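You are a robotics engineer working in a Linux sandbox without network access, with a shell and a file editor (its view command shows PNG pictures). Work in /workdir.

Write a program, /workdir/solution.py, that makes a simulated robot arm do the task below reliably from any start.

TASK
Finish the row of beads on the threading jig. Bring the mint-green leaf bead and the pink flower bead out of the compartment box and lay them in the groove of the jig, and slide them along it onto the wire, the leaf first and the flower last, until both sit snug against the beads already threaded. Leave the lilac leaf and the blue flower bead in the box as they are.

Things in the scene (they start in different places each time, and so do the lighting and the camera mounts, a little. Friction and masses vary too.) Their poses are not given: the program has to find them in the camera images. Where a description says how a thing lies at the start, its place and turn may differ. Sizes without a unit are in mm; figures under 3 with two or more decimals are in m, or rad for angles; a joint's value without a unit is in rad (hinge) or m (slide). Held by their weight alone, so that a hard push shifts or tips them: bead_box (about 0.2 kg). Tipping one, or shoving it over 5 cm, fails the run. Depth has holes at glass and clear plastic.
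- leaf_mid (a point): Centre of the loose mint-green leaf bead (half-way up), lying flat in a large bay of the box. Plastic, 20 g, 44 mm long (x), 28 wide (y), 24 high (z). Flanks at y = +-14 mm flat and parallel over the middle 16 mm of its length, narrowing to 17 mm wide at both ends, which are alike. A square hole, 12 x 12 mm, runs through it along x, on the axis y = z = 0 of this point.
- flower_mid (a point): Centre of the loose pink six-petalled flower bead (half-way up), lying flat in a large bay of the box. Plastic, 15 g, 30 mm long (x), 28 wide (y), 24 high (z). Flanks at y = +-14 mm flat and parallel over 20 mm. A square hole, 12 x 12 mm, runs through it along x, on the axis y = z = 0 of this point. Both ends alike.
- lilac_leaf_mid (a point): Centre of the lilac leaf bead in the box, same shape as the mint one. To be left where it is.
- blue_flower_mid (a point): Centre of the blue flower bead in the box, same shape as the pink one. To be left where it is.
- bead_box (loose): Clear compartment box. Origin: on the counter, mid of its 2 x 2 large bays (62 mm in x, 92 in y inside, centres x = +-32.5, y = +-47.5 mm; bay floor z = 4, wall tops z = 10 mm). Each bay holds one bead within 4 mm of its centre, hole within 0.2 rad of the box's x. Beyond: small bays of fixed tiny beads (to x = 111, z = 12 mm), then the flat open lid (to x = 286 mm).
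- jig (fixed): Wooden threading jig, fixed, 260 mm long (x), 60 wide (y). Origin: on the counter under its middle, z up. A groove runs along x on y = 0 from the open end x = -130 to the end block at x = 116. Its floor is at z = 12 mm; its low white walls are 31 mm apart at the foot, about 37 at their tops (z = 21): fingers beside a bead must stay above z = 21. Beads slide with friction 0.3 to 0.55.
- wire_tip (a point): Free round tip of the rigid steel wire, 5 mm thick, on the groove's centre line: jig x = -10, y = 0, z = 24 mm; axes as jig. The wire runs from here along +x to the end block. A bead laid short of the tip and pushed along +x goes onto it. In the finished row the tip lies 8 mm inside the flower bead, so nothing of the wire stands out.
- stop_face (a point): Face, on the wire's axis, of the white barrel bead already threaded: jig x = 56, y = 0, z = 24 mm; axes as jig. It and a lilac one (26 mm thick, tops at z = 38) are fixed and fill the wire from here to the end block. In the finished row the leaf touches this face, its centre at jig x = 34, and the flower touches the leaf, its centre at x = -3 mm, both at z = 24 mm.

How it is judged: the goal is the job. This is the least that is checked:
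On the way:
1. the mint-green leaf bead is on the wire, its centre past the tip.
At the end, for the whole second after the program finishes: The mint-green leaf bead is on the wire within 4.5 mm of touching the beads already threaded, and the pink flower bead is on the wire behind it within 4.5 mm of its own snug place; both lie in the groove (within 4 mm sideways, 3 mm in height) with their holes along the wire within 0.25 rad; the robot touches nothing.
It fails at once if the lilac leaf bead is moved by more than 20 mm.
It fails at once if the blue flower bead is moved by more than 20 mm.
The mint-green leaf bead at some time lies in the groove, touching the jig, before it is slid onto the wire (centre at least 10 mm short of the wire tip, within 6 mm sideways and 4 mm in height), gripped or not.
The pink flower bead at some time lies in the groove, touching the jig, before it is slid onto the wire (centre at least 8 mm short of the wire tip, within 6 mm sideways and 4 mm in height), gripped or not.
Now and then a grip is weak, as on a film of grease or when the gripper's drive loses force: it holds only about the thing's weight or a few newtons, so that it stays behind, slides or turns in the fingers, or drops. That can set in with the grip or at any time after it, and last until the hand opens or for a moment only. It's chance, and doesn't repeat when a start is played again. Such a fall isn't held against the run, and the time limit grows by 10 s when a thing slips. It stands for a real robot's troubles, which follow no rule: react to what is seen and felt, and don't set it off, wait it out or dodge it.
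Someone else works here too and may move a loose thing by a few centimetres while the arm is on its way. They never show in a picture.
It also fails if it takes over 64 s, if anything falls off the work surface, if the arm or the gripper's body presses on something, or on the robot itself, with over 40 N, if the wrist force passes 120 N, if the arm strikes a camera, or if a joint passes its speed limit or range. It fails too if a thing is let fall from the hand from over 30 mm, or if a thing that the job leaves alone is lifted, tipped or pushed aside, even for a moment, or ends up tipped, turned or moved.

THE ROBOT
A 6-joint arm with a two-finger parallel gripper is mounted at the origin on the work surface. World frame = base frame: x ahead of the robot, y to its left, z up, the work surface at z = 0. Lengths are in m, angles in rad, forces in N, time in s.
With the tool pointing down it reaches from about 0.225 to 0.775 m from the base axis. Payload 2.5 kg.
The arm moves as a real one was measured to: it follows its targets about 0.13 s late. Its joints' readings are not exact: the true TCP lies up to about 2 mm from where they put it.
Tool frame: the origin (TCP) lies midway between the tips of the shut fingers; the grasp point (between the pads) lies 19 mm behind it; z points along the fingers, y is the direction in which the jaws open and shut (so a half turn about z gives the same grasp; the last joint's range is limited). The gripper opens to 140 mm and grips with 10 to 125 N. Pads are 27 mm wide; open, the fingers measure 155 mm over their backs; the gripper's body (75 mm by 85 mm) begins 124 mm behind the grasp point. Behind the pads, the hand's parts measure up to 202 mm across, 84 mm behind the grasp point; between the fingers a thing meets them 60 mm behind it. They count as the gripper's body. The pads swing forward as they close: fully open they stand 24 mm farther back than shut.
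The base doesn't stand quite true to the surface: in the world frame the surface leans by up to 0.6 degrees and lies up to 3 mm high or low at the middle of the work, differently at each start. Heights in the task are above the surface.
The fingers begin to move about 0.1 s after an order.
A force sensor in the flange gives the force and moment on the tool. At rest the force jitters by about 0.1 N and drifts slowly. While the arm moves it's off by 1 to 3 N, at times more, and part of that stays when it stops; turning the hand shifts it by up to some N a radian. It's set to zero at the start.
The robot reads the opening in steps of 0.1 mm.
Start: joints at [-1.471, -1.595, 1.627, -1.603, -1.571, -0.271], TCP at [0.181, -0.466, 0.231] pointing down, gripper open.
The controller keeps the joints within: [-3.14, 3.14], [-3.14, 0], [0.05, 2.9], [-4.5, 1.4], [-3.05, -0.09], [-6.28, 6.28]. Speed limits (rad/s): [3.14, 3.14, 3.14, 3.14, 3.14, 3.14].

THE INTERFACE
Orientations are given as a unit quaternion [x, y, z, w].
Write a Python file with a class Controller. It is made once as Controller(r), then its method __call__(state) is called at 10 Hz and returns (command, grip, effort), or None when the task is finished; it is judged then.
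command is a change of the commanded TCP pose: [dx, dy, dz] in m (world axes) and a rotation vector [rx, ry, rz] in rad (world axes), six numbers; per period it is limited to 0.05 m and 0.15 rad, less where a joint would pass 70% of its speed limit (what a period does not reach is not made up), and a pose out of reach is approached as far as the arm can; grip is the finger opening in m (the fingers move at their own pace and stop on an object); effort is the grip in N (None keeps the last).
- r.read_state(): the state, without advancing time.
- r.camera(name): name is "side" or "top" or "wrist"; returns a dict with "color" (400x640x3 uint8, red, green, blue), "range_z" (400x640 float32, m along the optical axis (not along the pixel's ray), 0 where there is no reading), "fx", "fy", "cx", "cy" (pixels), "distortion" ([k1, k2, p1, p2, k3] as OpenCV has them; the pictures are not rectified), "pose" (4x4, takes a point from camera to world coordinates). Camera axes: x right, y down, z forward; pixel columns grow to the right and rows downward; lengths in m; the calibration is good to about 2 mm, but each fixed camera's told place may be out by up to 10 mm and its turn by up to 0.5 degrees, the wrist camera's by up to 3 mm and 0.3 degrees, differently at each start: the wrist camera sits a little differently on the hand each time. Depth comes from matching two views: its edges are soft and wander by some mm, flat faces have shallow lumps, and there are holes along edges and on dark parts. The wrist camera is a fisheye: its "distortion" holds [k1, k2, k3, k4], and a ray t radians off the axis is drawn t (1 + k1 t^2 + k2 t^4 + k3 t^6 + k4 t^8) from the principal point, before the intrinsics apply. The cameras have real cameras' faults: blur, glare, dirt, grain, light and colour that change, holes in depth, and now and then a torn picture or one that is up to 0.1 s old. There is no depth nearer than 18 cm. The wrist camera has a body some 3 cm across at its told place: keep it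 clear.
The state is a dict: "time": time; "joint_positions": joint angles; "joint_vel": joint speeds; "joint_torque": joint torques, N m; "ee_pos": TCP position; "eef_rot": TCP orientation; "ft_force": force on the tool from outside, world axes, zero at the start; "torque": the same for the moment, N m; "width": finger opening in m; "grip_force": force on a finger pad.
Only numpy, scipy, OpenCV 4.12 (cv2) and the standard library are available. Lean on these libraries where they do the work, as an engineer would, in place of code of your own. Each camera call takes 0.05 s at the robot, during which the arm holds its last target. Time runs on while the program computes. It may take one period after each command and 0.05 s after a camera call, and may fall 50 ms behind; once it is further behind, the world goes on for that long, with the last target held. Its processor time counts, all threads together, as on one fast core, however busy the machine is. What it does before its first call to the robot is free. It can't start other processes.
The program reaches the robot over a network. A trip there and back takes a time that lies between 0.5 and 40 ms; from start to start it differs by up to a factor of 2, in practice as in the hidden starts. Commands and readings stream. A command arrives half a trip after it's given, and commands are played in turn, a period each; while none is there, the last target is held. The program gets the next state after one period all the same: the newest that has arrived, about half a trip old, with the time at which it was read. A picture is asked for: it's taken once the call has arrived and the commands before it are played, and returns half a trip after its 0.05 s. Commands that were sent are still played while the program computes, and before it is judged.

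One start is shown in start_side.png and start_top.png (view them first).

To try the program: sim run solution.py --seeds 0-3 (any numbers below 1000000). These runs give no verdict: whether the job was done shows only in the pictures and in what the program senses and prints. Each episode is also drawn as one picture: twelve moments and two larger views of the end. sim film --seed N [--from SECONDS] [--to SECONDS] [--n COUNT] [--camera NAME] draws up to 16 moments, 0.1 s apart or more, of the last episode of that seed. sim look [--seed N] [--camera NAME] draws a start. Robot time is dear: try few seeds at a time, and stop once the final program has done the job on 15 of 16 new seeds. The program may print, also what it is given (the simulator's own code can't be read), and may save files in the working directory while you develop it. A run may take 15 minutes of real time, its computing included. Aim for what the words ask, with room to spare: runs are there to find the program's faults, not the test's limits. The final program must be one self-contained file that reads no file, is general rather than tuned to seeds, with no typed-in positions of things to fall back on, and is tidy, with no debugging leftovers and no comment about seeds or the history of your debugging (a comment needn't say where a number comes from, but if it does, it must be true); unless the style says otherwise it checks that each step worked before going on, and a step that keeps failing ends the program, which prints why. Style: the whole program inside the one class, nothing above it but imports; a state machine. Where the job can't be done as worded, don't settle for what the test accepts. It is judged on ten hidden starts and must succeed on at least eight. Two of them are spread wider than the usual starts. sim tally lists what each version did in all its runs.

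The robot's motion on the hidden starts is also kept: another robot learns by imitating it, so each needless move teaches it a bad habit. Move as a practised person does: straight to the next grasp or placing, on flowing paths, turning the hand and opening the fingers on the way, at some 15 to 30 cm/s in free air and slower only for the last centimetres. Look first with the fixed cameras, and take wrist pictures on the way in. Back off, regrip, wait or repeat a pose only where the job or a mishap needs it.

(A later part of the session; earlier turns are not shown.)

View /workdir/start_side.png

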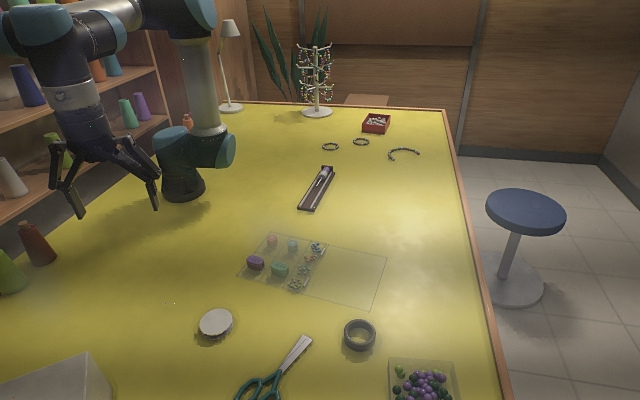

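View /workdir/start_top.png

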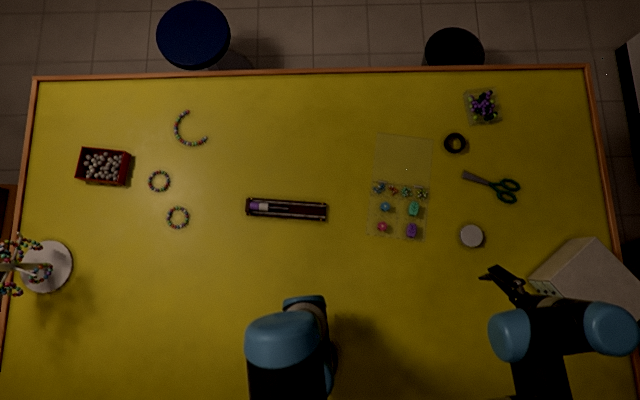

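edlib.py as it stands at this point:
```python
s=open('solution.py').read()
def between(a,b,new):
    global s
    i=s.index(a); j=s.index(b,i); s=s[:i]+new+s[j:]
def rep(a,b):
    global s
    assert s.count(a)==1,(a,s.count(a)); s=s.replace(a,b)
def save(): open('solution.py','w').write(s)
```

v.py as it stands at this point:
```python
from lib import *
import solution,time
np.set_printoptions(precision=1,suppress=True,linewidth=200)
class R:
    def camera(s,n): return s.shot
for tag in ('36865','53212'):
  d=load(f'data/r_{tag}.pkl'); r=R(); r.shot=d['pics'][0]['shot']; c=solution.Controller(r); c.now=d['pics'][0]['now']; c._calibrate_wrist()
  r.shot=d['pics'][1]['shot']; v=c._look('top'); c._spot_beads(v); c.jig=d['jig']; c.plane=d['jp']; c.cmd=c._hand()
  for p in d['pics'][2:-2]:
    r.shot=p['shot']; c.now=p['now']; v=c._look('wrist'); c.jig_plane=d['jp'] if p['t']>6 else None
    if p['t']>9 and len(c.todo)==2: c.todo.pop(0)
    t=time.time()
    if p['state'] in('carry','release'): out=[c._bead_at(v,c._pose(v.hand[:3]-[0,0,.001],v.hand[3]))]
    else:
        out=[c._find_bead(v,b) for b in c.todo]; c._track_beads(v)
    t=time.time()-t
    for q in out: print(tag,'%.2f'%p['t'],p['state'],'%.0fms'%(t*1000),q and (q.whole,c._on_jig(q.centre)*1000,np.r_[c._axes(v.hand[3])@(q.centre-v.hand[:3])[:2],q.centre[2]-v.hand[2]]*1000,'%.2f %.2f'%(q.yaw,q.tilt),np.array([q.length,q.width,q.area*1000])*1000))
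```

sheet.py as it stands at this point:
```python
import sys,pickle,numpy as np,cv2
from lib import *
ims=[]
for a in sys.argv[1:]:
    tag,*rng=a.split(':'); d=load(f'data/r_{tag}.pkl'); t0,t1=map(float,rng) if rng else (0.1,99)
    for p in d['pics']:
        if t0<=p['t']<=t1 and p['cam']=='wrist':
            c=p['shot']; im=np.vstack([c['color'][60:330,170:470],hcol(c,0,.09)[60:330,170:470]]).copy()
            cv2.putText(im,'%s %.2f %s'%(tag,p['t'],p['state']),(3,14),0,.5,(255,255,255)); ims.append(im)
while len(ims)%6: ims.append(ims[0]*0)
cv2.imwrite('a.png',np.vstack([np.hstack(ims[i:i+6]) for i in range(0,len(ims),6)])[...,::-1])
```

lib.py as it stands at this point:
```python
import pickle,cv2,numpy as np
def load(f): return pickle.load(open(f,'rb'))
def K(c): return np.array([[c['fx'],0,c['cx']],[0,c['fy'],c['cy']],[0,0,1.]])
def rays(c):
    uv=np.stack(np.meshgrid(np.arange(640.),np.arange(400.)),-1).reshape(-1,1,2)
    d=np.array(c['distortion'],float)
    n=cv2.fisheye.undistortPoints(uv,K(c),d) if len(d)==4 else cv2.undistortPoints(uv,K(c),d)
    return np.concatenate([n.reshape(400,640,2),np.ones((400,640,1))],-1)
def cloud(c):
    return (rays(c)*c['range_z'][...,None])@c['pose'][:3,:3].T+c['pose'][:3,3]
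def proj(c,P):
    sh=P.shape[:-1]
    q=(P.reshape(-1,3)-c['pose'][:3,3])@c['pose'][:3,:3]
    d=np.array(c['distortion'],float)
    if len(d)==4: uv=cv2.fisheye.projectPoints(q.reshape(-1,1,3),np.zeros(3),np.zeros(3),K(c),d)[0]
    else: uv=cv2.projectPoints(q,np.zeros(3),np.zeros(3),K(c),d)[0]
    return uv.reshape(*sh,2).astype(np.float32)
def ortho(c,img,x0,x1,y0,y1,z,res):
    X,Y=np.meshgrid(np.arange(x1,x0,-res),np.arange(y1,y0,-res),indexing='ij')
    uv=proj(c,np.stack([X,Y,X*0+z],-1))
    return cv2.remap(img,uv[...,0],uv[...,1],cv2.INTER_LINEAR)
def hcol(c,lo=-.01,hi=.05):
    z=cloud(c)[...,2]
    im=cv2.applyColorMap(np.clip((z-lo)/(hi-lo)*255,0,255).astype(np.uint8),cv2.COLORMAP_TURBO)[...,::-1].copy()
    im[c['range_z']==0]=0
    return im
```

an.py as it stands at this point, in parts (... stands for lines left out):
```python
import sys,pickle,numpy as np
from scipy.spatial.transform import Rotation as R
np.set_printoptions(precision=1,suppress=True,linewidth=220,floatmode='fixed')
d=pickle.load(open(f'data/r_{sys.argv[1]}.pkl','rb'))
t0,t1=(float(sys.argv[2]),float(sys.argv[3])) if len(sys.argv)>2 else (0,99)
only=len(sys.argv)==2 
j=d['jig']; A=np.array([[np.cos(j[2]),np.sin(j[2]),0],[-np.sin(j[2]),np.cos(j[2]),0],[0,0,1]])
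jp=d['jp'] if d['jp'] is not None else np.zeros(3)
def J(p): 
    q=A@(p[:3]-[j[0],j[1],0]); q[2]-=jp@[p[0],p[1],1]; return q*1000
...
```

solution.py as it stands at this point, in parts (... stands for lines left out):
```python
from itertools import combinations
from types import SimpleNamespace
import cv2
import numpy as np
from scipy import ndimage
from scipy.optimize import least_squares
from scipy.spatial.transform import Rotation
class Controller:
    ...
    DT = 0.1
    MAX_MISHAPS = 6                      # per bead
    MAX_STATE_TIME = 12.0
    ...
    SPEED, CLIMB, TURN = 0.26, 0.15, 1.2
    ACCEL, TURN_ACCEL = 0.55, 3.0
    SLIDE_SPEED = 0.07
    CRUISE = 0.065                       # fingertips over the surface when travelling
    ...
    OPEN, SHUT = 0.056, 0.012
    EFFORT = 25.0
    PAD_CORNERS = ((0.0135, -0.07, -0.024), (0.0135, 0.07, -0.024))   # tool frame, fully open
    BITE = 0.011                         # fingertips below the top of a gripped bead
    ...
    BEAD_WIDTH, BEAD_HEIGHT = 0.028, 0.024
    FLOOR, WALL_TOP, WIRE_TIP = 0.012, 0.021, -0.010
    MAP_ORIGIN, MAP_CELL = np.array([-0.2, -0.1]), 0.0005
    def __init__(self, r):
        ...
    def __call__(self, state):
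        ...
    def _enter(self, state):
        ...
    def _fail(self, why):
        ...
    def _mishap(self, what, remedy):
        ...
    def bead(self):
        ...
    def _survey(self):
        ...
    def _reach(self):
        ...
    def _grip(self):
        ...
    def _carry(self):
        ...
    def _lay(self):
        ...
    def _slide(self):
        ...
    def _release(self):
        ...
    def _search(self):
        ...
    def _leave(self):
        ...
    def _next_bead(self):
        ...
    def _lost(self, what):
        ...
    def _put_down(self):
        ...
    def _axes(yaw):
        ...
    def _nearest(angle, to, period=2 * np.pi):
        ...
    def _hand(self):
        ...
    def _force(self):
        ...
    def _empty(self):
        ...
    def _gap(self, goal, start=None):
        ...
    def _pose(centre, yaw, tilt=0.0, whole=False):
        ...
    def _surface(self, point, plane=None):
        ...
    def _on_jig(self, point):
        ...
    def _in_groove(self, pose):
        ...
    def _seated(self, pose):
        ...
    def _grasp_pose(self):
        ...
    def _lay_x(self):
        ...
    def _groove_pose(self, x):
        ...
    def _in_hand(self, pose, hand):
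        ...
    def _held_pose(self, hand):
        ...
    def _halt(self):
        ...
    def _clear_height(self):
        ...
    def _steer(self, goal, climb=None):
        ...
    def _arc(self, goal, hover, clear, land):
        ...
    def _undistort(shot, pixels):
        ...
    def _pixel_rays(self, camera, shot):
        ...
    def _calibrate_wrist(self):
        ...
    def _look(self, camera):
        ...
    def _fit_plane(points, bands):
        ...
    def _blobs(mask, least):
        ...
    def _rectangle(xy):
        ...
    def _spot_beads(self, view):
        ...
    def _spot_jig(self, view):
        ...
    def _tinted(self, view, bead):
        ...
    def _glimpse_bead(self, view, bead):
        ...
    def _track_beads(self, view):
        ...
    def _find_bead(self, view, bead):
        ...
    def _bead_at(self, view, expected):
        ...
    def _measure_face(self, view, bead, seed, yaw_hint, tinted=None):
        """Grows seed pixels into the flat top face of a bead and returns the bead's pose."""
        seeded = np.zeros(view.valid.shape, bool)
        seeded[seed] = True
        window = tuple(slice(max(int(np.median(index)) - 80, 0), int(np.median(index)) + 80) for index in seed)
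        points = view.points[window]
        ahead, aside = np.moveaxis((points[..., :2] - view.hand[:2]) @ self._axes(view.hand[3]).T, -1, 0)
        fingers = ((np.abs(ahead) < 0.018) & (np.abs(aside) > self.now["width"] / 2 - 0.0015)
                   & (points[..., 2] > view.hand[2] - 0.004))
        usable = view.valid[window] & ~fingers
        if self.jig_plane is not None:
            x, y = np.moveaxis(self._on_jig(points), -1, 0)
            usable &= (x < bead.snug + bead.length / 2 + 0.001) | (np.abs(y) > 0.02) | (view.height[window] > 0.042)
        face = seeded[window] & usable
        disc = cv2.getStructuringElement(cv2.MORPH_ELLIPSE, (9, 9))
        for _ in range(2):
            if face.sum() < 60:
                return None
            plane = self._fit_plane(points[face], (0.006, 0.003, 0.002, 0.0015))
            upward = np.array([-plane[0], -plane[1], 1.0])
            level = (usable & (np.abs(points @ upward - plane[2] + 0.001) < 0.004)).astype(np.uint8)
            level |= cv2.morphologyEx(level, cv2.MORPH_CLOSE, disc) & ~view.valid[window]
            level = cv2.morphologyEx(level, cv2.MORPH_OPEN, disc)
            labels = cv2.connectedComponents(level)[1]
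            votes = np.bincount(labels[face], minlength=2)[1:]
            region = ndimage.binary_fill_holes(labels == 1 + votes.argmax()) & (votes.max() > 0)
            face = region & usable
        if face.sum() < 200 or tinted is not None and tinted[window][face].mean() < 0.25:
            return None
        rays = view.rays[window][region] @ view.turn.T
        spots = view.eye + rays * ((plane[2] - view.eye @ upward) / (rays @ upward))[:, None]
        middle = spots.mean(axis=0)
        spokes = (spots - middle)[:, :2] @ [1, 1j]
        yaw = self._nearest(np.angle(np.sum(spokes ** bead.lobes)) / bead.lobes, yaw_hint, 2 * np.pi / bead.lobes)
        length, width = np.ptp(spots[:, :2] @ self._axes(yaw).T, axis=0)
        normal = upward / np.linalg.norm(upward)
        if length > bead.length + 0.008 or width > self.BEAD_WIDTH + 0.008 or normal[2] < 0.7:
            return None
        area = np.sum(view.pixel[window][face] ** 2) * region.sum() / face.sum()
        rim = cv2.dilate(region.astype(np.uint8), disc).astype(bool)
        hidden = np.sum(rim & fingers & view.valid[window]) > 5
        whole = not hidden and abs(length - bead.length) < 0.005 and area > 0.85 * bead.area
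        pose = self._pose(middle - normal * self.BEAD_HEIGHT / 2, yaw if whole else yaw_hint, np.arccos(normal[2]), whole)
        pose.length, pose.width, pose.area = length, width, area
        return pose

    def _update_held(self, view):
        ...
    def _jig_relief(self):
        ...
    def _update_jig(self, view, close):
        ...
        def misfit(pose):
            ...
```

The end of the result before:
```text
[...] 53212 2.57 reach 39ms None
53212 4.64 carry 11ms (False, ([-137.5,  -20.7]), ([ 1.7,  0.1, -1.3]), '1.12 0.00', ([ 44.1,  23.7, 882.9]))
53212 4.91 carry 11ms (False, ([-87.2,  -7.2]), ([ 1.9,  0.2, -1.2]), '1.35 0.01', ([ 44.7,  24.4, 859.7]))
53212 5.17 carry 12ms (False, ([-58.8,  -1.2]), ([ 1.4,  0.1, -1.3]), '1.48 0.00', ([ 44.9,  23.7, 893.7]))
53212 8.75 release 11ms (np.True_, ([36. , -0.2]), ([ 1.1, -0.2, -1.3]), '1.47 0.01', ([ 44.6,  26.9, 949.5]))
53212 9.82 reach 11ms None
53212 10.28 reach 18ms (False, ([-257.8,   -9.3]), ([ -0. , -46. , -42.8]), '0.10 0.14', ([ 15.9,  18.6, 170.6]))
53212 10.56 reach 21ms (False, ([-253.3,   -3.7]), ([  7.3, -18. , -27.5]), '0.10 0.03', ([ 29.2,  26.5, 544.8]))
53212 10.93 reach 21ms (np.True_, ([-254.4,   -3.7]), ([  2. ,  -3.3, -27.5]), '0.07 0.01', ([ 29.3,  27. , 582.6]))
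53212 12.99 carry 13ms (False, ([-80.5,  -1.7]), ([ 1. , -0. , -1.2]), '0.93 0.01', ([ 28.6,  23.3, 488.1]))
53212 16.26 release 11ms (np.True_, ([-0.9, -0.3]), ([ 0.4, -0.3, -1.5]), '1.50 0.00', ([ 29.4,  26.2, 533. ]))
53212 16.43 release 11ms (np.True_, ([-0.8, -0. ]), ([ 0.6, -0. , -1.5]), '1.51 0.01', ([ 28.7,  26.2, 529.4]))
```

```bash
cd /workdir; cat > ed.py <<'E'
from edlib import *
rep('''        area = np.sum(view.pixel[window][face] ** 2) * region.sum() / face.sum()
''','''        area = np.mean(np.abs(spokes) ** 2) * 0
''')
between('        rays = view.rays[window][region]','        pose.length, pose.width','''        rays = view.rays[window] @ view.turn.T.astype(np.float32)
        spots = view.eye + rays * ((plane[2] - view.eye @ upward) / (rays @ upward))[..., None]
        outline = max(cv2.findContours(np.uint8(region), cv2.RETR_EXTERNAL, cv2.CHAIN_APPROX_NONE)[0], key=len)
        outline = np.float32(spots[outline[:, 0, 1], outline[:, 0, 0], :2])
        middle = spots[region].mean(axis=0)
        spokes = (spots[region] - middle)[:, :2] @ [1, 1j]
        yaw = self._nearest(np.angle(np.sum(spokes ** bead.lobes)) / bead.lobes, yaw_hint, 2 * np.pi / bead.lobes)
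        length, width = np.ptp(outline @ self._axes(yaw).T, axis=0)
        normal = upward / np.linalg.norm(upward)
        if length > bead.length + 0.008 or width > self.BEAD_WIDTH + 0.008 or normal[2] < 0.7:
            return None
        area = cv2.contourArea(outline)
        hidden = np.sum(cv2.dilate(np.uint8(region), disc) & fingers & view.valid[window]) > 5
        whole = not hidden and abs(length - bead.length) < 0.005 and area > 0.8 * bead.area
        pose = self._pose(middle - normal * self.BEAD_HEIGHT / 2, yaw if whole else yaw_hint, np.arccos(normal[2]), whole)
''')
save()
E
python3 ed.py; python3 v.py | cut -c1-170 | sed 's/array//g' | grep -v carry
cat > hook_drop.py <<'E'

def _hook(s, out):
    s.n = getattr(s, 'n', {}); k = s.bead.name if s.todo else ''
    if s.state == 'carry' or 0 < s.n.get(k, 0) - s.when[k] <= 2:
        s.n[k] = s.n.get(k, 0) + 1
        if s.when[k] <= s.n[k] < s.when[k] + 2: return out[0], 0.032, out[2]
Controller.hook = _hook
Controller.when = {'leaf': 9, 'flower': 7, '': 0}
E
cat solution.py devtail.py hook_drop.py > dev.py; sim run dev.py --seeds 6-8
```

```text
36865 1.23 reach 79ms (True, ([-261.1,  110.2]), ([ 54.3, 105.8, -90.6]), '-0.32 0.01', ([  44.2,   29.4, 1088.8]))
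36865 1.23 reach 79ms (True, ([-276.8,   54.5]), ([110.8, 118.3, -90.4]), '-0.21 0.02', ([ 29.1,  29. , 626.2]))
36865 1.60 reach 94ms (False, ([-260.7,  109.9]), ([ 23. ,  36.2, -57.3]), '-0.10 0.02', ([  43.7,   29. , 1061.7]))
36865 1.60 reach 94ms (True, ([-275.9,   53.3]), ([ 81.2,  43.1, -57.3]), '-0.20 0.03', ([ 29.1,  27.2, 570.5]))
36865 1.97 reach 108ms (True, ([-260.8,  109.6]), ([  2.3,   4.3, -31. ]), '-0.27 0.02', ([  44.5,   27.9, 1072.5]))
36865 1.97 reach 108ms (True, ([-275.9,   53.8]), ([ 58.7,  16.7, -30.9]), '-0.18 0.01', ([ 28.9,  27.6, 581.7]))
36865 8.14 release 18ms (True, ([34.6,  0.3]), ([-0. ,  0.3, -1.6]), '1.71 0.01', ([  46.2,   27.7, 1056.9]))
36865 9.41 reach 28ms (False, ([-274.9,   61.5]), ([-35.1, 103.7, -48.8]), '-0.10 0.11', ([ 15.9,  21.8, 184.3]))
36865 9.78 reach 42ms (False, ([-272.3,   57.1]), ([  3.2,  31.7, -45.5]), '-0.10 0.02', ([ 27.8,  25.4, 303.4]))
36865 10.04 reach 39ms (True, ([-275.8,   55. ]), ([  0.6,   7.1, -33.1]), '-0.20 0.03', ([ 29.9,  27. , 616.2]))
36865 11.82 search 33ms (True, ([-276.1,   55. ]), ([ -2.9,  13. , -73.9]), '-0.23 0.02', ([ 29.4,  27.4, 603.9]))
36865 11.82 reach 36ms (True, ([-276.2,   54.5]), ([ -2.5,   8.9, -74. ]), '-0.21 0.03', ([ 28.5,  27.6, 585.7]))
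36865 17.12 release 14ms (True, ([-3.3,  0.3]), ([ 0.3,  0.3, -0.9]), '1.73 0.01', ([ 31.3,  25.8, 566.5]))
53212 1.93 reach 102ms (True, ([-337. ,  -81.9]), ([ 96.1,  49. , -72.6]), '0.12 0.00', ([  44.1,   30.1, 1107.8]))
53212 1.93 reach 102ms (True, ([-256.5,   -3.3]), ([ 21. , 132.8, -72.5]), '0.04 0.01', ([ 29.4,  28.2, 614.1]))
53212 2.30 reach 84ms (True, ([-336.1,  -82.6]), ([ 32.7,   9.7, -48.5]), '0.09 0.01', ([  44.3,   27.3, 1055.1]))
53212 2.30 reach 84ms (False, ([-254.2,   -6.9]), ([-28.6, 102.9, -48.5]), '0.10 0.04', ([ 21.1,  30. , 440.7]))
53212 2.57 reach 44ms (True, ([-335.9,  -82.9]), ([  6.6,   2. , -33.6]), '0.12 0.00', ([  43.9,   27.4, 1055.7]))
53212 2.57 reach 44ms None
53212 8.75 release 12ms (True, ([36. , -0.2]), ([ 1.1, -0.2, -1.3]), '1.47 0.01', ([ 44.6,  26.9, 997. ]))
53212 9.82 reach 15ms None
53212 10.28 reach 22ms (False, ([-257.8,   -9.3]), ([ -0. , -46. , -42.8]), '0.10 0.14', ([ 15.9,  18.6, 167.9]))
53212 10.56 reach 26ms (False, ([-253.3,   -3.7]), ([  7.3, -18. , -27.5]), '0.10 0.03', ([ 29.2,  26.5, 543.3]))
53212 10.93 reach 30ms (True, ([-254.4,   -3.7]), ([  2. ,  -3.3, -27.5]), '0.07 0.01', ([ 29.3,  27. , 586.7]))
53212 16.26 release 18ms (True, ([-0.9, -0.3]), ([ 0.4, -0.3, -1.5]), '1.50 0.00', ([ 29.4,  26.2, 552.1]))
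53212 16.43 release 16ms (True, ([-0.8, -0. ]), ([ 0.6, -0. , -1.5]), '1.51 0.01', ([ 28.7,  26.2, 546.7]))
seed 6: stopped at 34.94 s: the program stopped with an error, or used up its computing time (34.94 s)
  peaks (forces smoothed over 0.04 s; joint_speed as a share of its limit): {'wrist_N': 5.75, 'joint_speed': 0.24}
  printed:
    Traceback (most recent call last):
      File "/workdir/dev.py", line 745, in __call__
        _pk.dump(dict(pics=s.pics, log=s.log, eye=s.eye_shift, jig=s.jig, jp=s.jig_plane), open(f'/workdir/data/r_{tag}.pkl', 'wb'))
        ~~~~~~~~^^^^^^^^^^^^^^^^^^^^^^^^^^^^^^^^^^^^^^^^^^^^^^^^^^^^^^^^^^^^^^^^^^^^^^^^^^^^^^^^^^^^^^^^^^^^^^^^^^^^^^^^^^^^^^^^^^^^
    OSError: [Errno 27] File too large
    4.4 s, leaf: slipped out of the fingers.
    15.6 s, flower: slipped out of the fingers.
    18.8 s, flower: not clearly seen from above.
    21.3 s, flower: not clearly seen from above.
    25.2 s, flower: not clearly seen from above.
    28.0 s, flower: not clearly seen from above.
    32.5 s, flower: not clearly seen from above.
    Stopped in 'reach': the flower keeps failing, last: not clearly seen from above.
seed 7: ran (26.05 s)
  peaks (forces smoothed over 0.04 s; joint_speed as a share of its limit): {'wrist_N': 114.89, 'joint_speed': 0.4}
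  printed:
    3.4 s, leaf: slipped out of the fingers.
    6.0 s, leaf: slipped out of the fingers.
    17.0 s, flower: slipped out of the fingers.
    18.9 s, flower: a finger landed on something.
    20.0 s, flower: a finger landed on something.
    21.1 s, flower: a finger landed on something.
    22.3 s, flower: a finger landed on something.
    23.4 s, flower: a finger landed on something.
    Stopped in 'reach': the flower keeps failing, last: a finger landed on something.
    tag 33250 eye [-0.8 -0.1  1.9]  reach@0.0 grip@2.6 carry@3.0 search@3.4 reach@4.0 grip@4.7 carry@5.1 search@6.0 reach@6.3 grip@7.9 carry@8.3 lay@10.7 slide@11.5 release@12.9 reach@13.1 grip@15.5 carry@15.9 search@17.0 reach@17.7 search@18.9 reach@19.1 search@20.0 reach@20.3 search@21.1 reach@21.4 search@22.3 reach@22.6 search@23.4 reach@23.7 failed@24.6
seed 8: stopped at 27.99 s: the program stopped with an error, or used up its computing time (27.99 s)
  peaks (forces smoothed over 0.04 s; joint_speed as a share of its limit): {'wrist_N': 83.82, 'joint_speed': 0.28}
  printed:
    Traceback (most recent call last):
      File "/workdir/dev.py", line 745, in __call__
        _pk.dump(dict(pics=s.pics, log=s.log, eye=s.eye_shift, jig=s.jig, jp=s.jig_plane), open(f'/workdir/data/r_{tag}.pkl', 'wb'))
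        ~~~~~~~~^^^^^^^^^^^^^^^^^^^^^^^^^^^^^^^^^^^^^^^^^^^^^^^^^^^^^^^^^^^^^^^^^^^^^^^^^^^^^^^^^^^^^^^^^^^^^^^^^^^^^^^^^^^^^^^^^^^^
    OSError: [Errno 27] File too large
    4.7 s, leaf: slipped out of the fingers.
    7.3 s, leaf: slipped out of the fingers.
    17.3 s, flower: slipped out of the fingers.
    20.5 s, flower: a finger landed on something.
    21.6 s, flower: a finger landed on something.
    22.9 s, flower: a finger landed on something.
    24.2 s, flower: a finger landed on something.
    25.9 s, flower: not clearly seen from above.
    Stopped in 'reach': the flower keeps failing, last: a finger landed on something.
seed 6 drawn, picture: /workdir/pics/film_13_6.png
seed 7 drawn, picture: /workdir/pics/film_13_7.png
seed 8 drawn, picture: /workdir/pics/film_13_8.png
3 run
```

View /workdir/pics/film_13_6.png

View /workdir/pics/film_13_8.png

```bash
cd /workdir; ls -la data; python3 an.py 33250; python3 an.py 33250 18 19.3; python3 sheet.py 33250:6:7.9 33250:17:19.4
```

View /workdir/a.png

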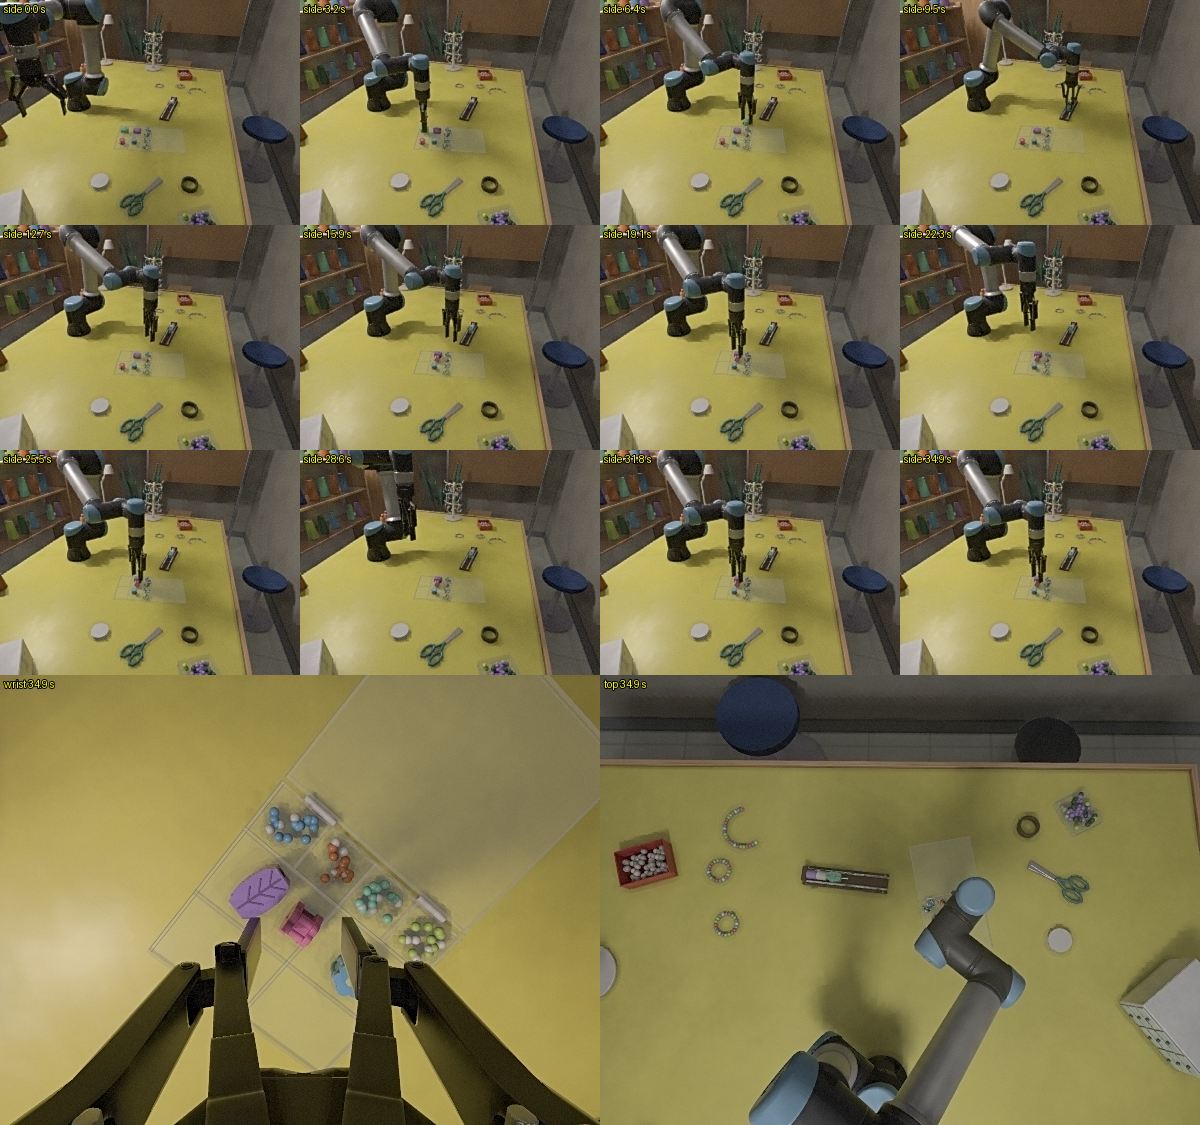

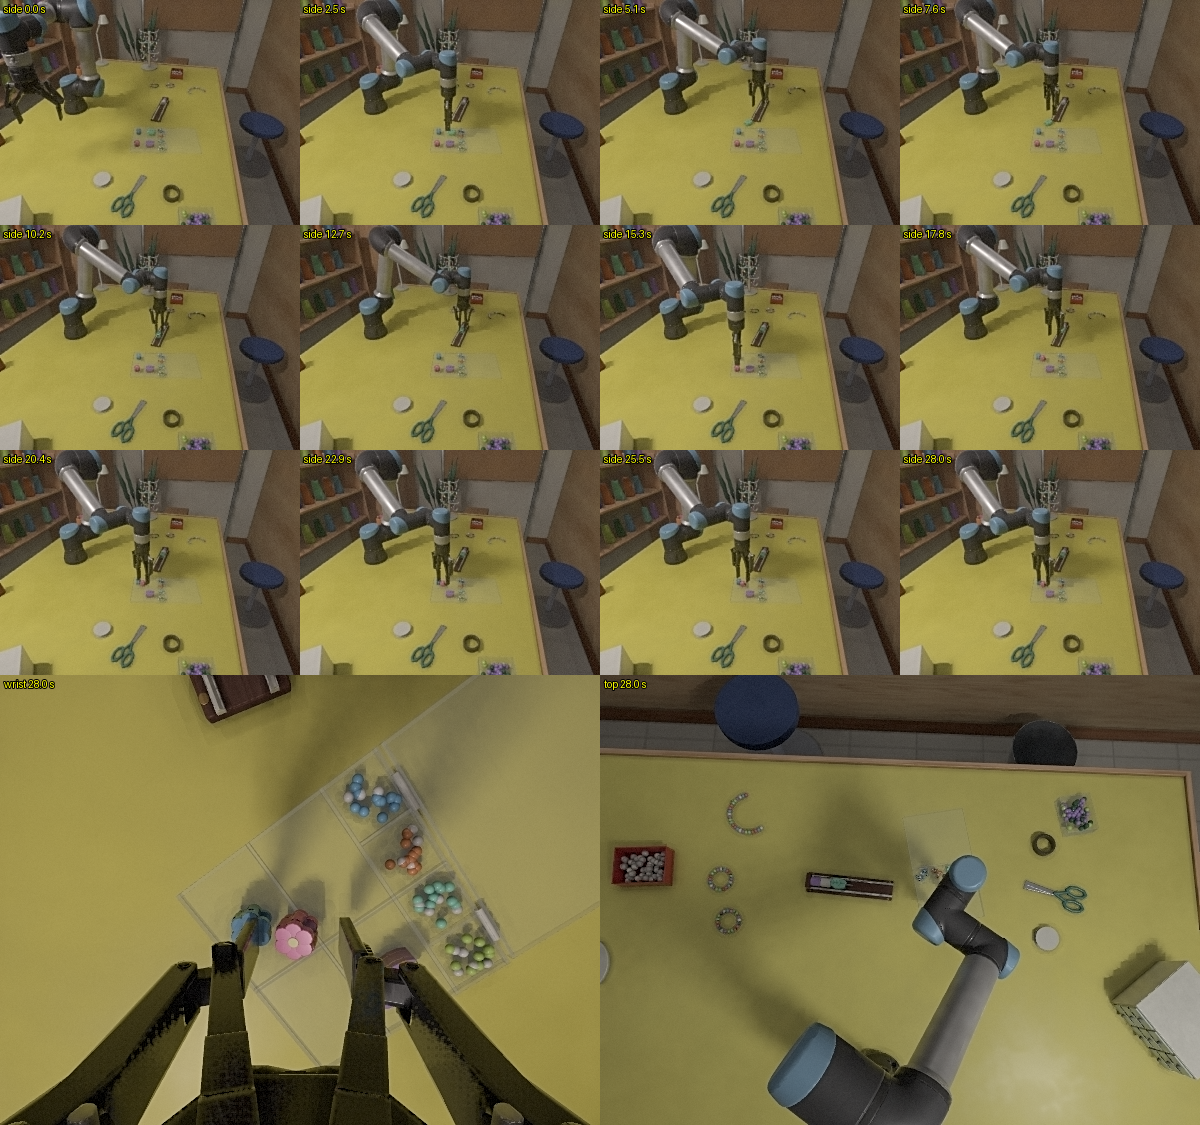

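```text
total 315400
drwxr-xr-x 2 agent agent     4096 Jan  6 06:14 .
drwxr-xr-x 4 agent agent     4096 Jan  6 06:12 ..
-rw-r--r-- 1 agent agent 12601030 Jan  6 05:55 p2_450.pkl
-rw-r--r-- 1 agent agent 12601030 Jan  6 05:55 p2_491.pkl
-rw-r--r-- 1 agent agent 55747594 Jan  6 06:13 r_33250.pkl
-rw-r--r-- 1 agent agent 32377924 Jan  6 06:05 r_36865.pkl
-rw-r--r-- 1 agent agent 67108864 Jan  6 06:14 r_50091.pkl
-rw-r--r-- 1 agent agent 32372548 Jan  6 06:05 r_53212.pkl
-rw-r--r-- 1 agent agent 67108864 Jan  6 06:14 r_56268.pkl
-rw-r--r-- 1 agent agent  7170380 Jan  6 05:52 start_0.pkl
-rw-r--r-- 1 agent agent  7170380 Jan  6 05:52 start_1.pkl
-rw-r--r-- 1 agent agent  7170380 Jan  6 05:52 start_2.pkl
-rw-r--r-- 1 agent agent  7170380 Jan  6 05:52 start_3.pkl
-rw-r--r-- 1 agent agent  7170380 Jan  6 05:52 start_4.pkl
-rw-r--r-- 1 agent agent  7170380 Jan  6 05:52 start_5.pkl
   1.53 wrist reach leaf [-303.1   38.8   14.8] W yaw -0.58 tilt 0.02 L 44.0 W 30.0 rel [ 28.1 114.6 -80.6] h 15.7
   1.53 wrist reach flower [-339.3   -8.3   14.7] W yaw -0.43 tilt 0.02 L 28.7 W 27.7 rel [ 87.1 121.7 -80.3] h 15.9
   2.11 wrist reach leaf [-302.5   37.0   14.9] W yaw -0.57 tilt 0.01 L 44.0 W 27.6 rel [  3.5  12.6 -37.3] h 15.8
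   2.11 wrist reach flower [-339.1   -9.9   14.7] W yaw -0.45 tilt 0.04 L 29.4 W 27.1 rel [ 62.7  19.4 -37.1] h 15.9
   3.69 wrist search leaf [-301.9   36.5   15.1] part yaw -0.54 tilt 0.00 L 45.1 W 28.8 rel [ 13.0 -22.8 -53.5] h 15.8
   3.97 wrist search leaf [-302.1   37.0   15.1] W yaw -0.55 tilt 0.00 L 44.5 W 28.1 rel [  6.1 -10.6 -54.1] h 15.8
   3.97 wrist reach leaf [-302.1   37.2   15.1] W yaw -0.56 tilt 0.00 L 44.1 W 28.1 rel [  3.8  -7.2 -54.1] h 15.7
   3.97 wrist reach flower [-338.9  -10.1   14.7] W yaw -0.45 tilt 0.01 L 29.1 W 27.0 rel [ 63.8  -8.0 -54.0] h 15.7
   6.32 wrist search leaf [-269.3   28.8   18.3] part yaw -0.01 tilt 0.15 L 40.2 W 30.6 rel [ -6.9 -66.2 -51.1] h 18.8
   6.32 wrist reach leaf [-270.2   27.4   18.1] part yaw -0.01 tilt 0.15 L 38.6 W 31.3 rel [ -6.0 -64.4 -51.4] h 18.5
   6.32 wrist reach flower [-336.9  -11.0   15.1] W yaw -0.46 tilt 0.01 L 29.2 W 28.4 rel [  27.1 -133.9  -54.1] h 15.7
   6.87 wrist reach leaf [-268.7   30.4   18.3] part yaw -0.01 tilt 0.15 L 43.2 W 29.0 rel [ -1.7 -14.9 -36.9] h 19.0
   6.87 wrist reach flower [-338.0  -10.7   14.8] W yaw -0.46 tilt 0.01 L 29.3 W 27.6 rel [ 46.1 -79.8 -40.1] h 15.7
   7.05 wrist reach leaf [-269.4   30.3   18.2] W yaw -0.23 tilt 0.15 L 44.6 W 28.6 rel [ -1.9  -3.3 -30.2] h 18.9
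   7.05 wrist reach flower [-338.2  -10.8   14.9] W yaw -0.42 tilt 0.00 L 29.3 W 28.3 rel [ 50.8 -63.7 -33.3] h 15.8
   7.22 wrist reach leaf [-269.6   30.3   18.1] W yaw -0.26 tilt 0.15 L 43.1 W 28.6 rel [ -0.4  -0.4 -27.4] h 18.8
   7.22 wrist reach flower [-338.2  -10.8   14.8] W yaw -0.46 tilt 0.01 L 29.1 W 27.8 rel [ 54.8 -58.4 -30.4] h 15.7
   9.70 wrist carry AT [-123.4   16.8   63.3] part yaw 0.92 tilt 0.15 L 42.7 W 23.2 rel [-0.3  0.4 -1.3] h 63.4
   9.70 JIG [2.1 0.3] 0.004 False
   10.38 wrist carry AT [-52.4   2.4  53.6] part yaw 1.62 tilt 0.15 L 42.8 W 23.2 rel [-0.3  0.4 -1.3] h 53.6
   10.38 JIG [3.0 0.0] 0.000 True
   13.06 wrist release AT [35.8 -0.1 24.1] W yaw 1.78 tilt 0.02 L 44.5 W 26.4 rel [ 1.0 -0.1 -3.4] h 23.7
   15.03 wrist reach flower [-338.2   -9.2   14.6] W yaw -0.42 tilt 0.03 L 29.0 W 26.8 rel [ -7.9  12.3 -38.9] h 15.7
   17.32 wrist search flower None
   17.69 wrist search flower [-244.1   -5.1   15.6] W yaw 2.21 tilt 0.03 L 27.7 W 26.5 rel [-124.5   27.1  -53.6] h 15.7
   18.37 wrist reach flower [-246.0   -4.0   15.0] W yaw 2.16 tilt 0.03 L 29.7 W 26.8 rel [-11.0   6.2 -36.2] h 15.7
   19.15 wrist search flower [-246.4   -3.7   15.0] W yaw 2.14 tilt 0.03 L 29.8 W 26.9 rel [ -0.2   0.5 -27.4] h 15.8
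   19.15 wrist reach flower [-246.4   -3.8   15.0] W yaw 2.15 tilt 0.03 L 29.0 W 26.7 rel [ -0.1   0.5 -37.1] h 15.8
   20.30 wrist search flower [-246.3   -3.9   15.1] W yaw 2.16 tilt 0.03 L 29.8 W 27.0 rel [  0.2  -0.0 -28.1] h 15.8
   20.30 wrist reach flower [-246.3   -3.8   14.9] W yaw 2.15 tilt 0.03 L 29.5 W 27.1 rel [  0.4   0.2 -37.7] h 15.7
   21.45 wrist search flower [-246.1   -3.9   15.0] W yaw 2.16 tilt 0.03 L 29.3 W 27.0 rel [  0.2  -0.1 -28.0] h 15.8
   21.45 wrist reach flower [-246.4   -3.9   15.0] W yaw 2.15 tilt 0.03 L 29.5 W 27.1 rel [  0.1   0.1 -36.7] h 15.8
   22.59 wrist search flower [-246.3   -4.0   15.0] W yaw 2.18 tilt 0.03 L 29.3 W 26.5 rel [  0.1  -0.0 -28.0] h 15.8
   22.59 wrist reach flower [-246.3   -4.0   15.0] W yaw 2.15 tilt 0.03 L 30.1 W 27.1 rel [  0.3   0.1 -36.7] h 15.7
   23.74 wrist search flower [-246.5   -5.4   15.0] W yaw 2.15 tilt 0.03 L 29.3 W 26.4 rel [ -0.6  -1.2 -28.0] h 15.8
   23.74 wrist reach flower [-246.6   -5.4   15.0] W yaw 2.15 tilt 0.03 L 29.6 W 26.6 rel [ -0.6  -1.0 -37.5] h 15.8
18.07 reach   cmd [-224.5   -4.8   56.7] 2.21 ee [-173.2   -4.5   68.8] F [-1.3  2.5  1.0] w 56.0 g 0 cpu 1
18.17 reach   cmd [-236.6   -5.0   49.8] 2.21 ee [-196.7   -4.8   65.6] F [-1.1  2.6  0.0] w 56.0 g 0 cpu 0
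18.27 reach   cmd [-243.3   -5.1   44.3] 2.21 ee [-216.3   -5.0   59.5] F [-3.0  2.5  0.8] w 56.0 g 0 cpu 0
18.37 reach   cmd [-246.0   -4.0   31.7] 2.17 ee [-230.7   -5.0   52.7] F [-1.4  4.2 -0.2] w 56.0 g 0 cpu 26
   18.37 wrist reach flower [-246.0   -4.0   15.0] W yaw 2.16 tilt 0.03 L 29.7 W 26.8 rel [-11.0   6.2 -36.2] h 15.7
18.55 reach   cmd [-246.0   -4.0   21.0] 2.16 ee [-242.6   -5.0   44.2] F [-1.6  3.6  1.8] w 56.0 g 0 cpu 0
18.65 reach   cmd [-246.0   -4.0   16.0] 2.16 ee [-245.0   -4.6   36.0] F [-1.2  2.0  0.3] w 56.0 g 0 cpu 0
18.75 reach   cmd [-246.0   -4.0   16.0] 2.16 ee [-245.7   -4.1   25.7] F [-2.2  3.2 -0.5] w 56.0 g 0 cpu 0
18.85 search  cmd [-246.0   -4.0   30.3] 2.16 ee [-247.5   -7.0   23.1] F [10.1 20.9 94.1] w 56.0 g 47 cpu 0
18.95 search  cmd [-246.0   -4.0   44.6] 2.16 ee [-248.1   -8.0   23.5] F [ 4.9 14.3 69.8] w 56.0 g 35 cpu 0
19.05 search  cmd [-246.0   -4.0   58.5] 2.16 ee [-246.3   -4.5   27.2] F [-1.5  3.9 -3.0] w 56.0 g 0 cpu 0
19.15 reach   cmd [-246.4   -3.8   65.3] 2.15 ee [-246.0   -4.1   39.0] F [-2.6  2.1 -0.8] w 56.0 g 0 cpu 68
   19.15 wrist search flower [-246.4   -3.7   15.0] W yaw 2.14 tilt 0.03 L 29.8 W 26.9 rel [ -0.2   0.5 -27.4] h 15.8
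   19.15 wrist reach flower [-246.4   -3.8   15.0] W yaw 2.15 tilt 0.03 L 29.0 W 26.7 rel [ -0.1   0.5 -37.1] h 15.8
```

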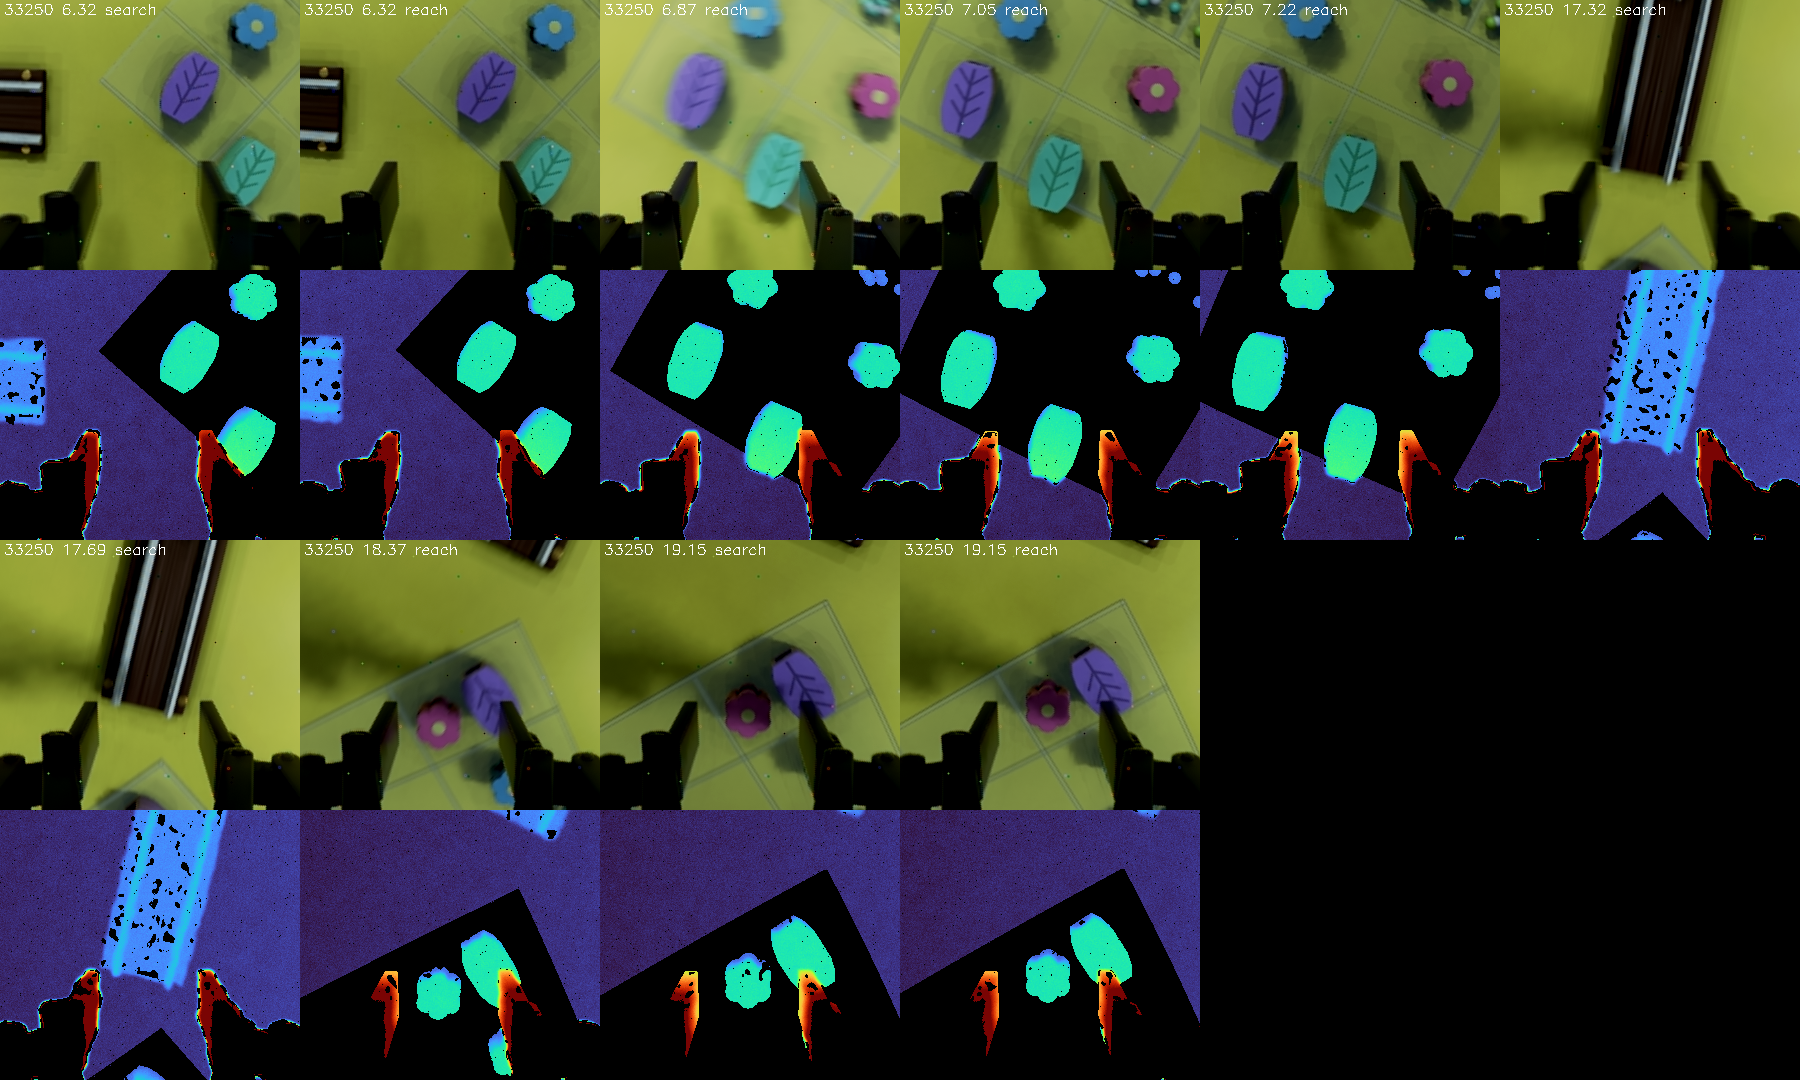

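```bash
cd /workdir; rm data/r_50091.pkl data/r_56268.pkl; python3 - <<'E'
t=open('devtail.py').read()
t=t.replace("                _pk.dump(dict(pics=s.pics,","""                for k in range(0, len(s.pics), 25): _pk.dump(s.pics[k:k + 25], open(f'/workdir/data/r_{tag}.{k // 25}', 'wb'))
                _pk.dump(dict(n=len(s.pics),""")
open('devtail.py','w').write(t)
t=open('lib.py').read()
t=t.replace("def load(f): return pickle.load(open(f,'rb'))","""def load(f):
    d=pickle.load(open(f,'rb'))
    if 'n' in d: d['pics']=sum((pickle.load(open(f[:-3]+str(k//25),'rb')) for k in range(0,d['n'],25)),[])
    return d""")
open('lib.py','w').write(t)
t=open('an.py').read().replace("d=pickle.load(open(f'data/r_{sys.argv[1]}.pkl','rb'))","from lib import load\nd=load(f'data/r_{sys.argv[1]}.pkl')")
open('an.py','w').write(t)
E
cat > hook_axis.py <<'E'

def _probe(s):
    s.todo.pop(0)
    yield from _Base._reach(s)
    base = s._grasp_pose()
    for turn in (1.05, 1.05, 1.57, 0.55):
        s.opening = .056
        for i in range(3): yield
        v = s._look('wrist'); s.bead.heading = s.cmd[3]; p = s._find_bead(v, s.bead)
        print('seen rel yaw', p and (round(p.yaw - s.cmd[3], 2), p.whole))
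        goal = np.r_[p.centre[:2], base[2], p.yaw + turn]
        for i in range(16): s._steer(goal); yield
        s.opening = s.SHUT; w = []
        for i in range(8):
            yield; w.append(round(s.now['width'] * 1000, 1))
        print('turn', turn, w)
        base[3] = goal[3]
    s.opening = .056
    for i in range(3): yield
    v = s._look('wrist'); s.bead.heading = s.cmd[3]; p = s._find_bead(v, s.bead)
    print('seen rel yaw', p and (round(p.yaw - s.cmd[3], 2), p.whole))
    return 'done'
Controller._reach = _probe
Controller.MAX_STATE_TIME = 60
def _st(s, goal, climb=None):
    s.resting = 0; _Base._steer(s, goal, climb)
Controller._steer = _st
E
cat solution.py devtail.py hook_axis.py > dev.py; sim run dev.py --seeds 1-1; sim film --seed 6 --from 17 --to 19 --n 4 --camera wrist
```

```text
seed 1: ran (15.97 s)
  peaks (forces smoothed over 0.04 s; joint_speed as a share of its limit): {'wrist_N': 3.19, 'joint_speed': 0.38}
  printed:
    seen rel yaw (np.float64(0.03), True)
    turn 1.05 [56.0, 37.8, 29.2, 29.2, 29.2, 29.2, 29.2, 29.2]
    seen rel yaw (np.float64(-0.02), True)
    turn 1.05 [56.0, 37.8, 29.2, 29.2, 29.2, 29.2, 29.2, 29.2]
    seen rel yaw (np.float64(0.03), True)
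    turn 1.57 [56.0, 37.8, 31.3, 31.3, 31.3, 31.3, 31.3, 31.3]
    seen rel yaw (np.float64(0.51), True)
    turn 0.55 [56.0, 37.8, 28.2, 28.2, 28.2, 28.2, 28.2, 28.2]
    seen rel yaw (np.float64(0.51), True)
    tag 53212 eye [ 0.6 -0.9  0.7]  reach@0.0 done@14.4
seed 1 drawn, picture: /workdir/pics/film_14_1.png
1 run
picture: /workdir/pics/part_0_6.png
```

View /workdir/pics/part_0_6.png

```bash
cd /workdir; python3 an.py 53212; python3 sheet.py 53212:3:14.3
```

View /workdir/a.png

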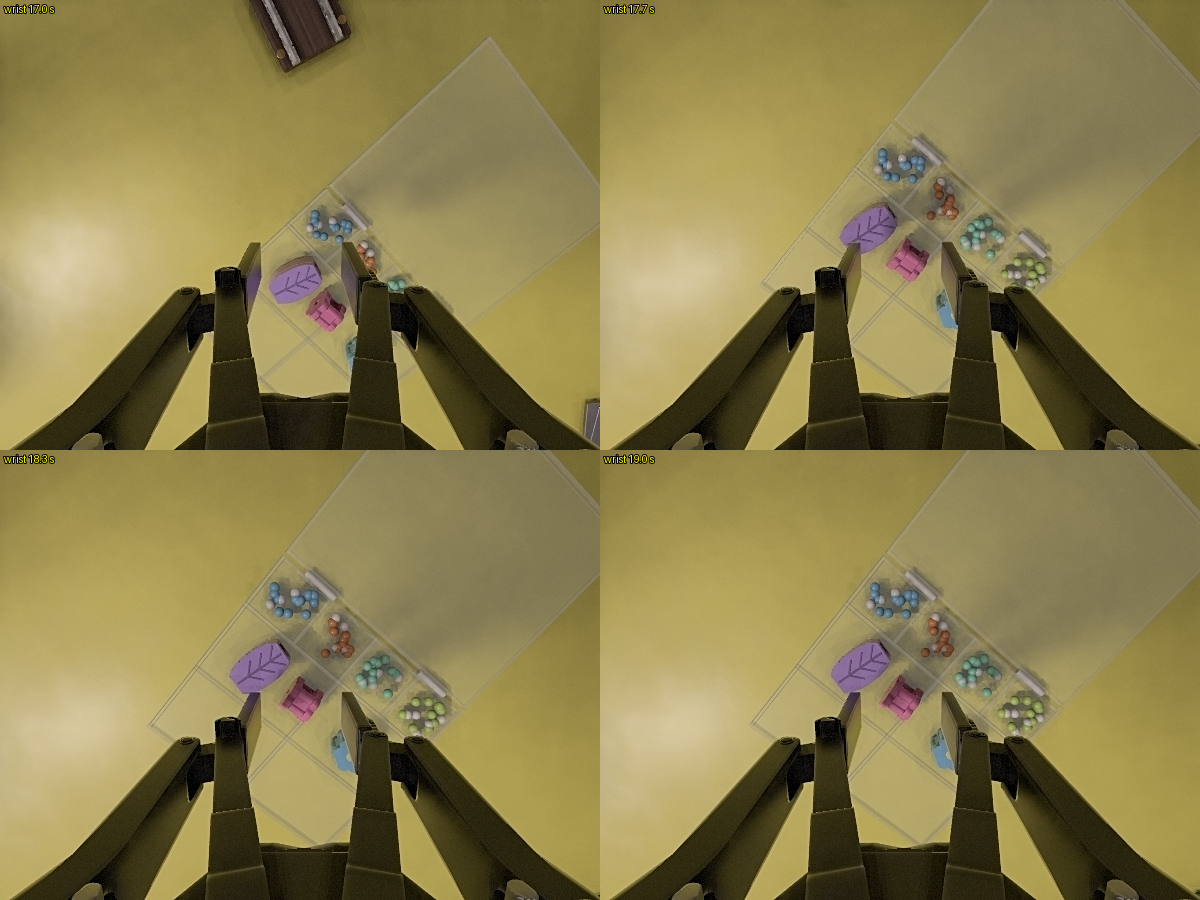

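```text
   2.03 wrist reach flower [-266.5  -15.2   15.8] W yaw 0.08 tilt 0.02 L 29.5 W 27.5 rel [ 80.2  72.6 -73.9] h 15.8
   2.60 wrist reach flower [-265.7  -15.9   15.7] W yaw 0.05 tilt 0.02 L 29.1 W 27.0 rel [  7.5   4.7 -34.7] h 15.8
   3.37 wrist reach flower [-265.4  -16.0   15.7] W yaw 0.09 tilt 0.01 L 28.8 W 26.8 rel [ 0.1  0.3 -1.0] h 15.8
   6.14 wrist reach flower [-264.8  -16.4   15.7] W yaw 1.11 tilt 0.02 L 29.6 W 27.1 rel [ 0.7 -0.1 -1.0] h 15.8
   8.91 wrist reach flower [-264.2  -16.1   15.6] W yaw 2.19 tilt 0.01 L 29.8 W 27.2 rel [ 0.7 -0.1 -1.1] h 15.7
   11.68 wrist reach flower [-265.1  -15.1   15.7] W yaw 4.27 tilt 0.00 L 29.7 W 27.6 rel [ 1.3  0.1 -1.0] h 15.8
   14.45 wrist reach flower [-266.1  -15.1   15.7] W yaw 5.33 tilt 0.01 L 30.2 W 27.5 rel [ 1.0 -0.2 -1.0] h 15.8
```

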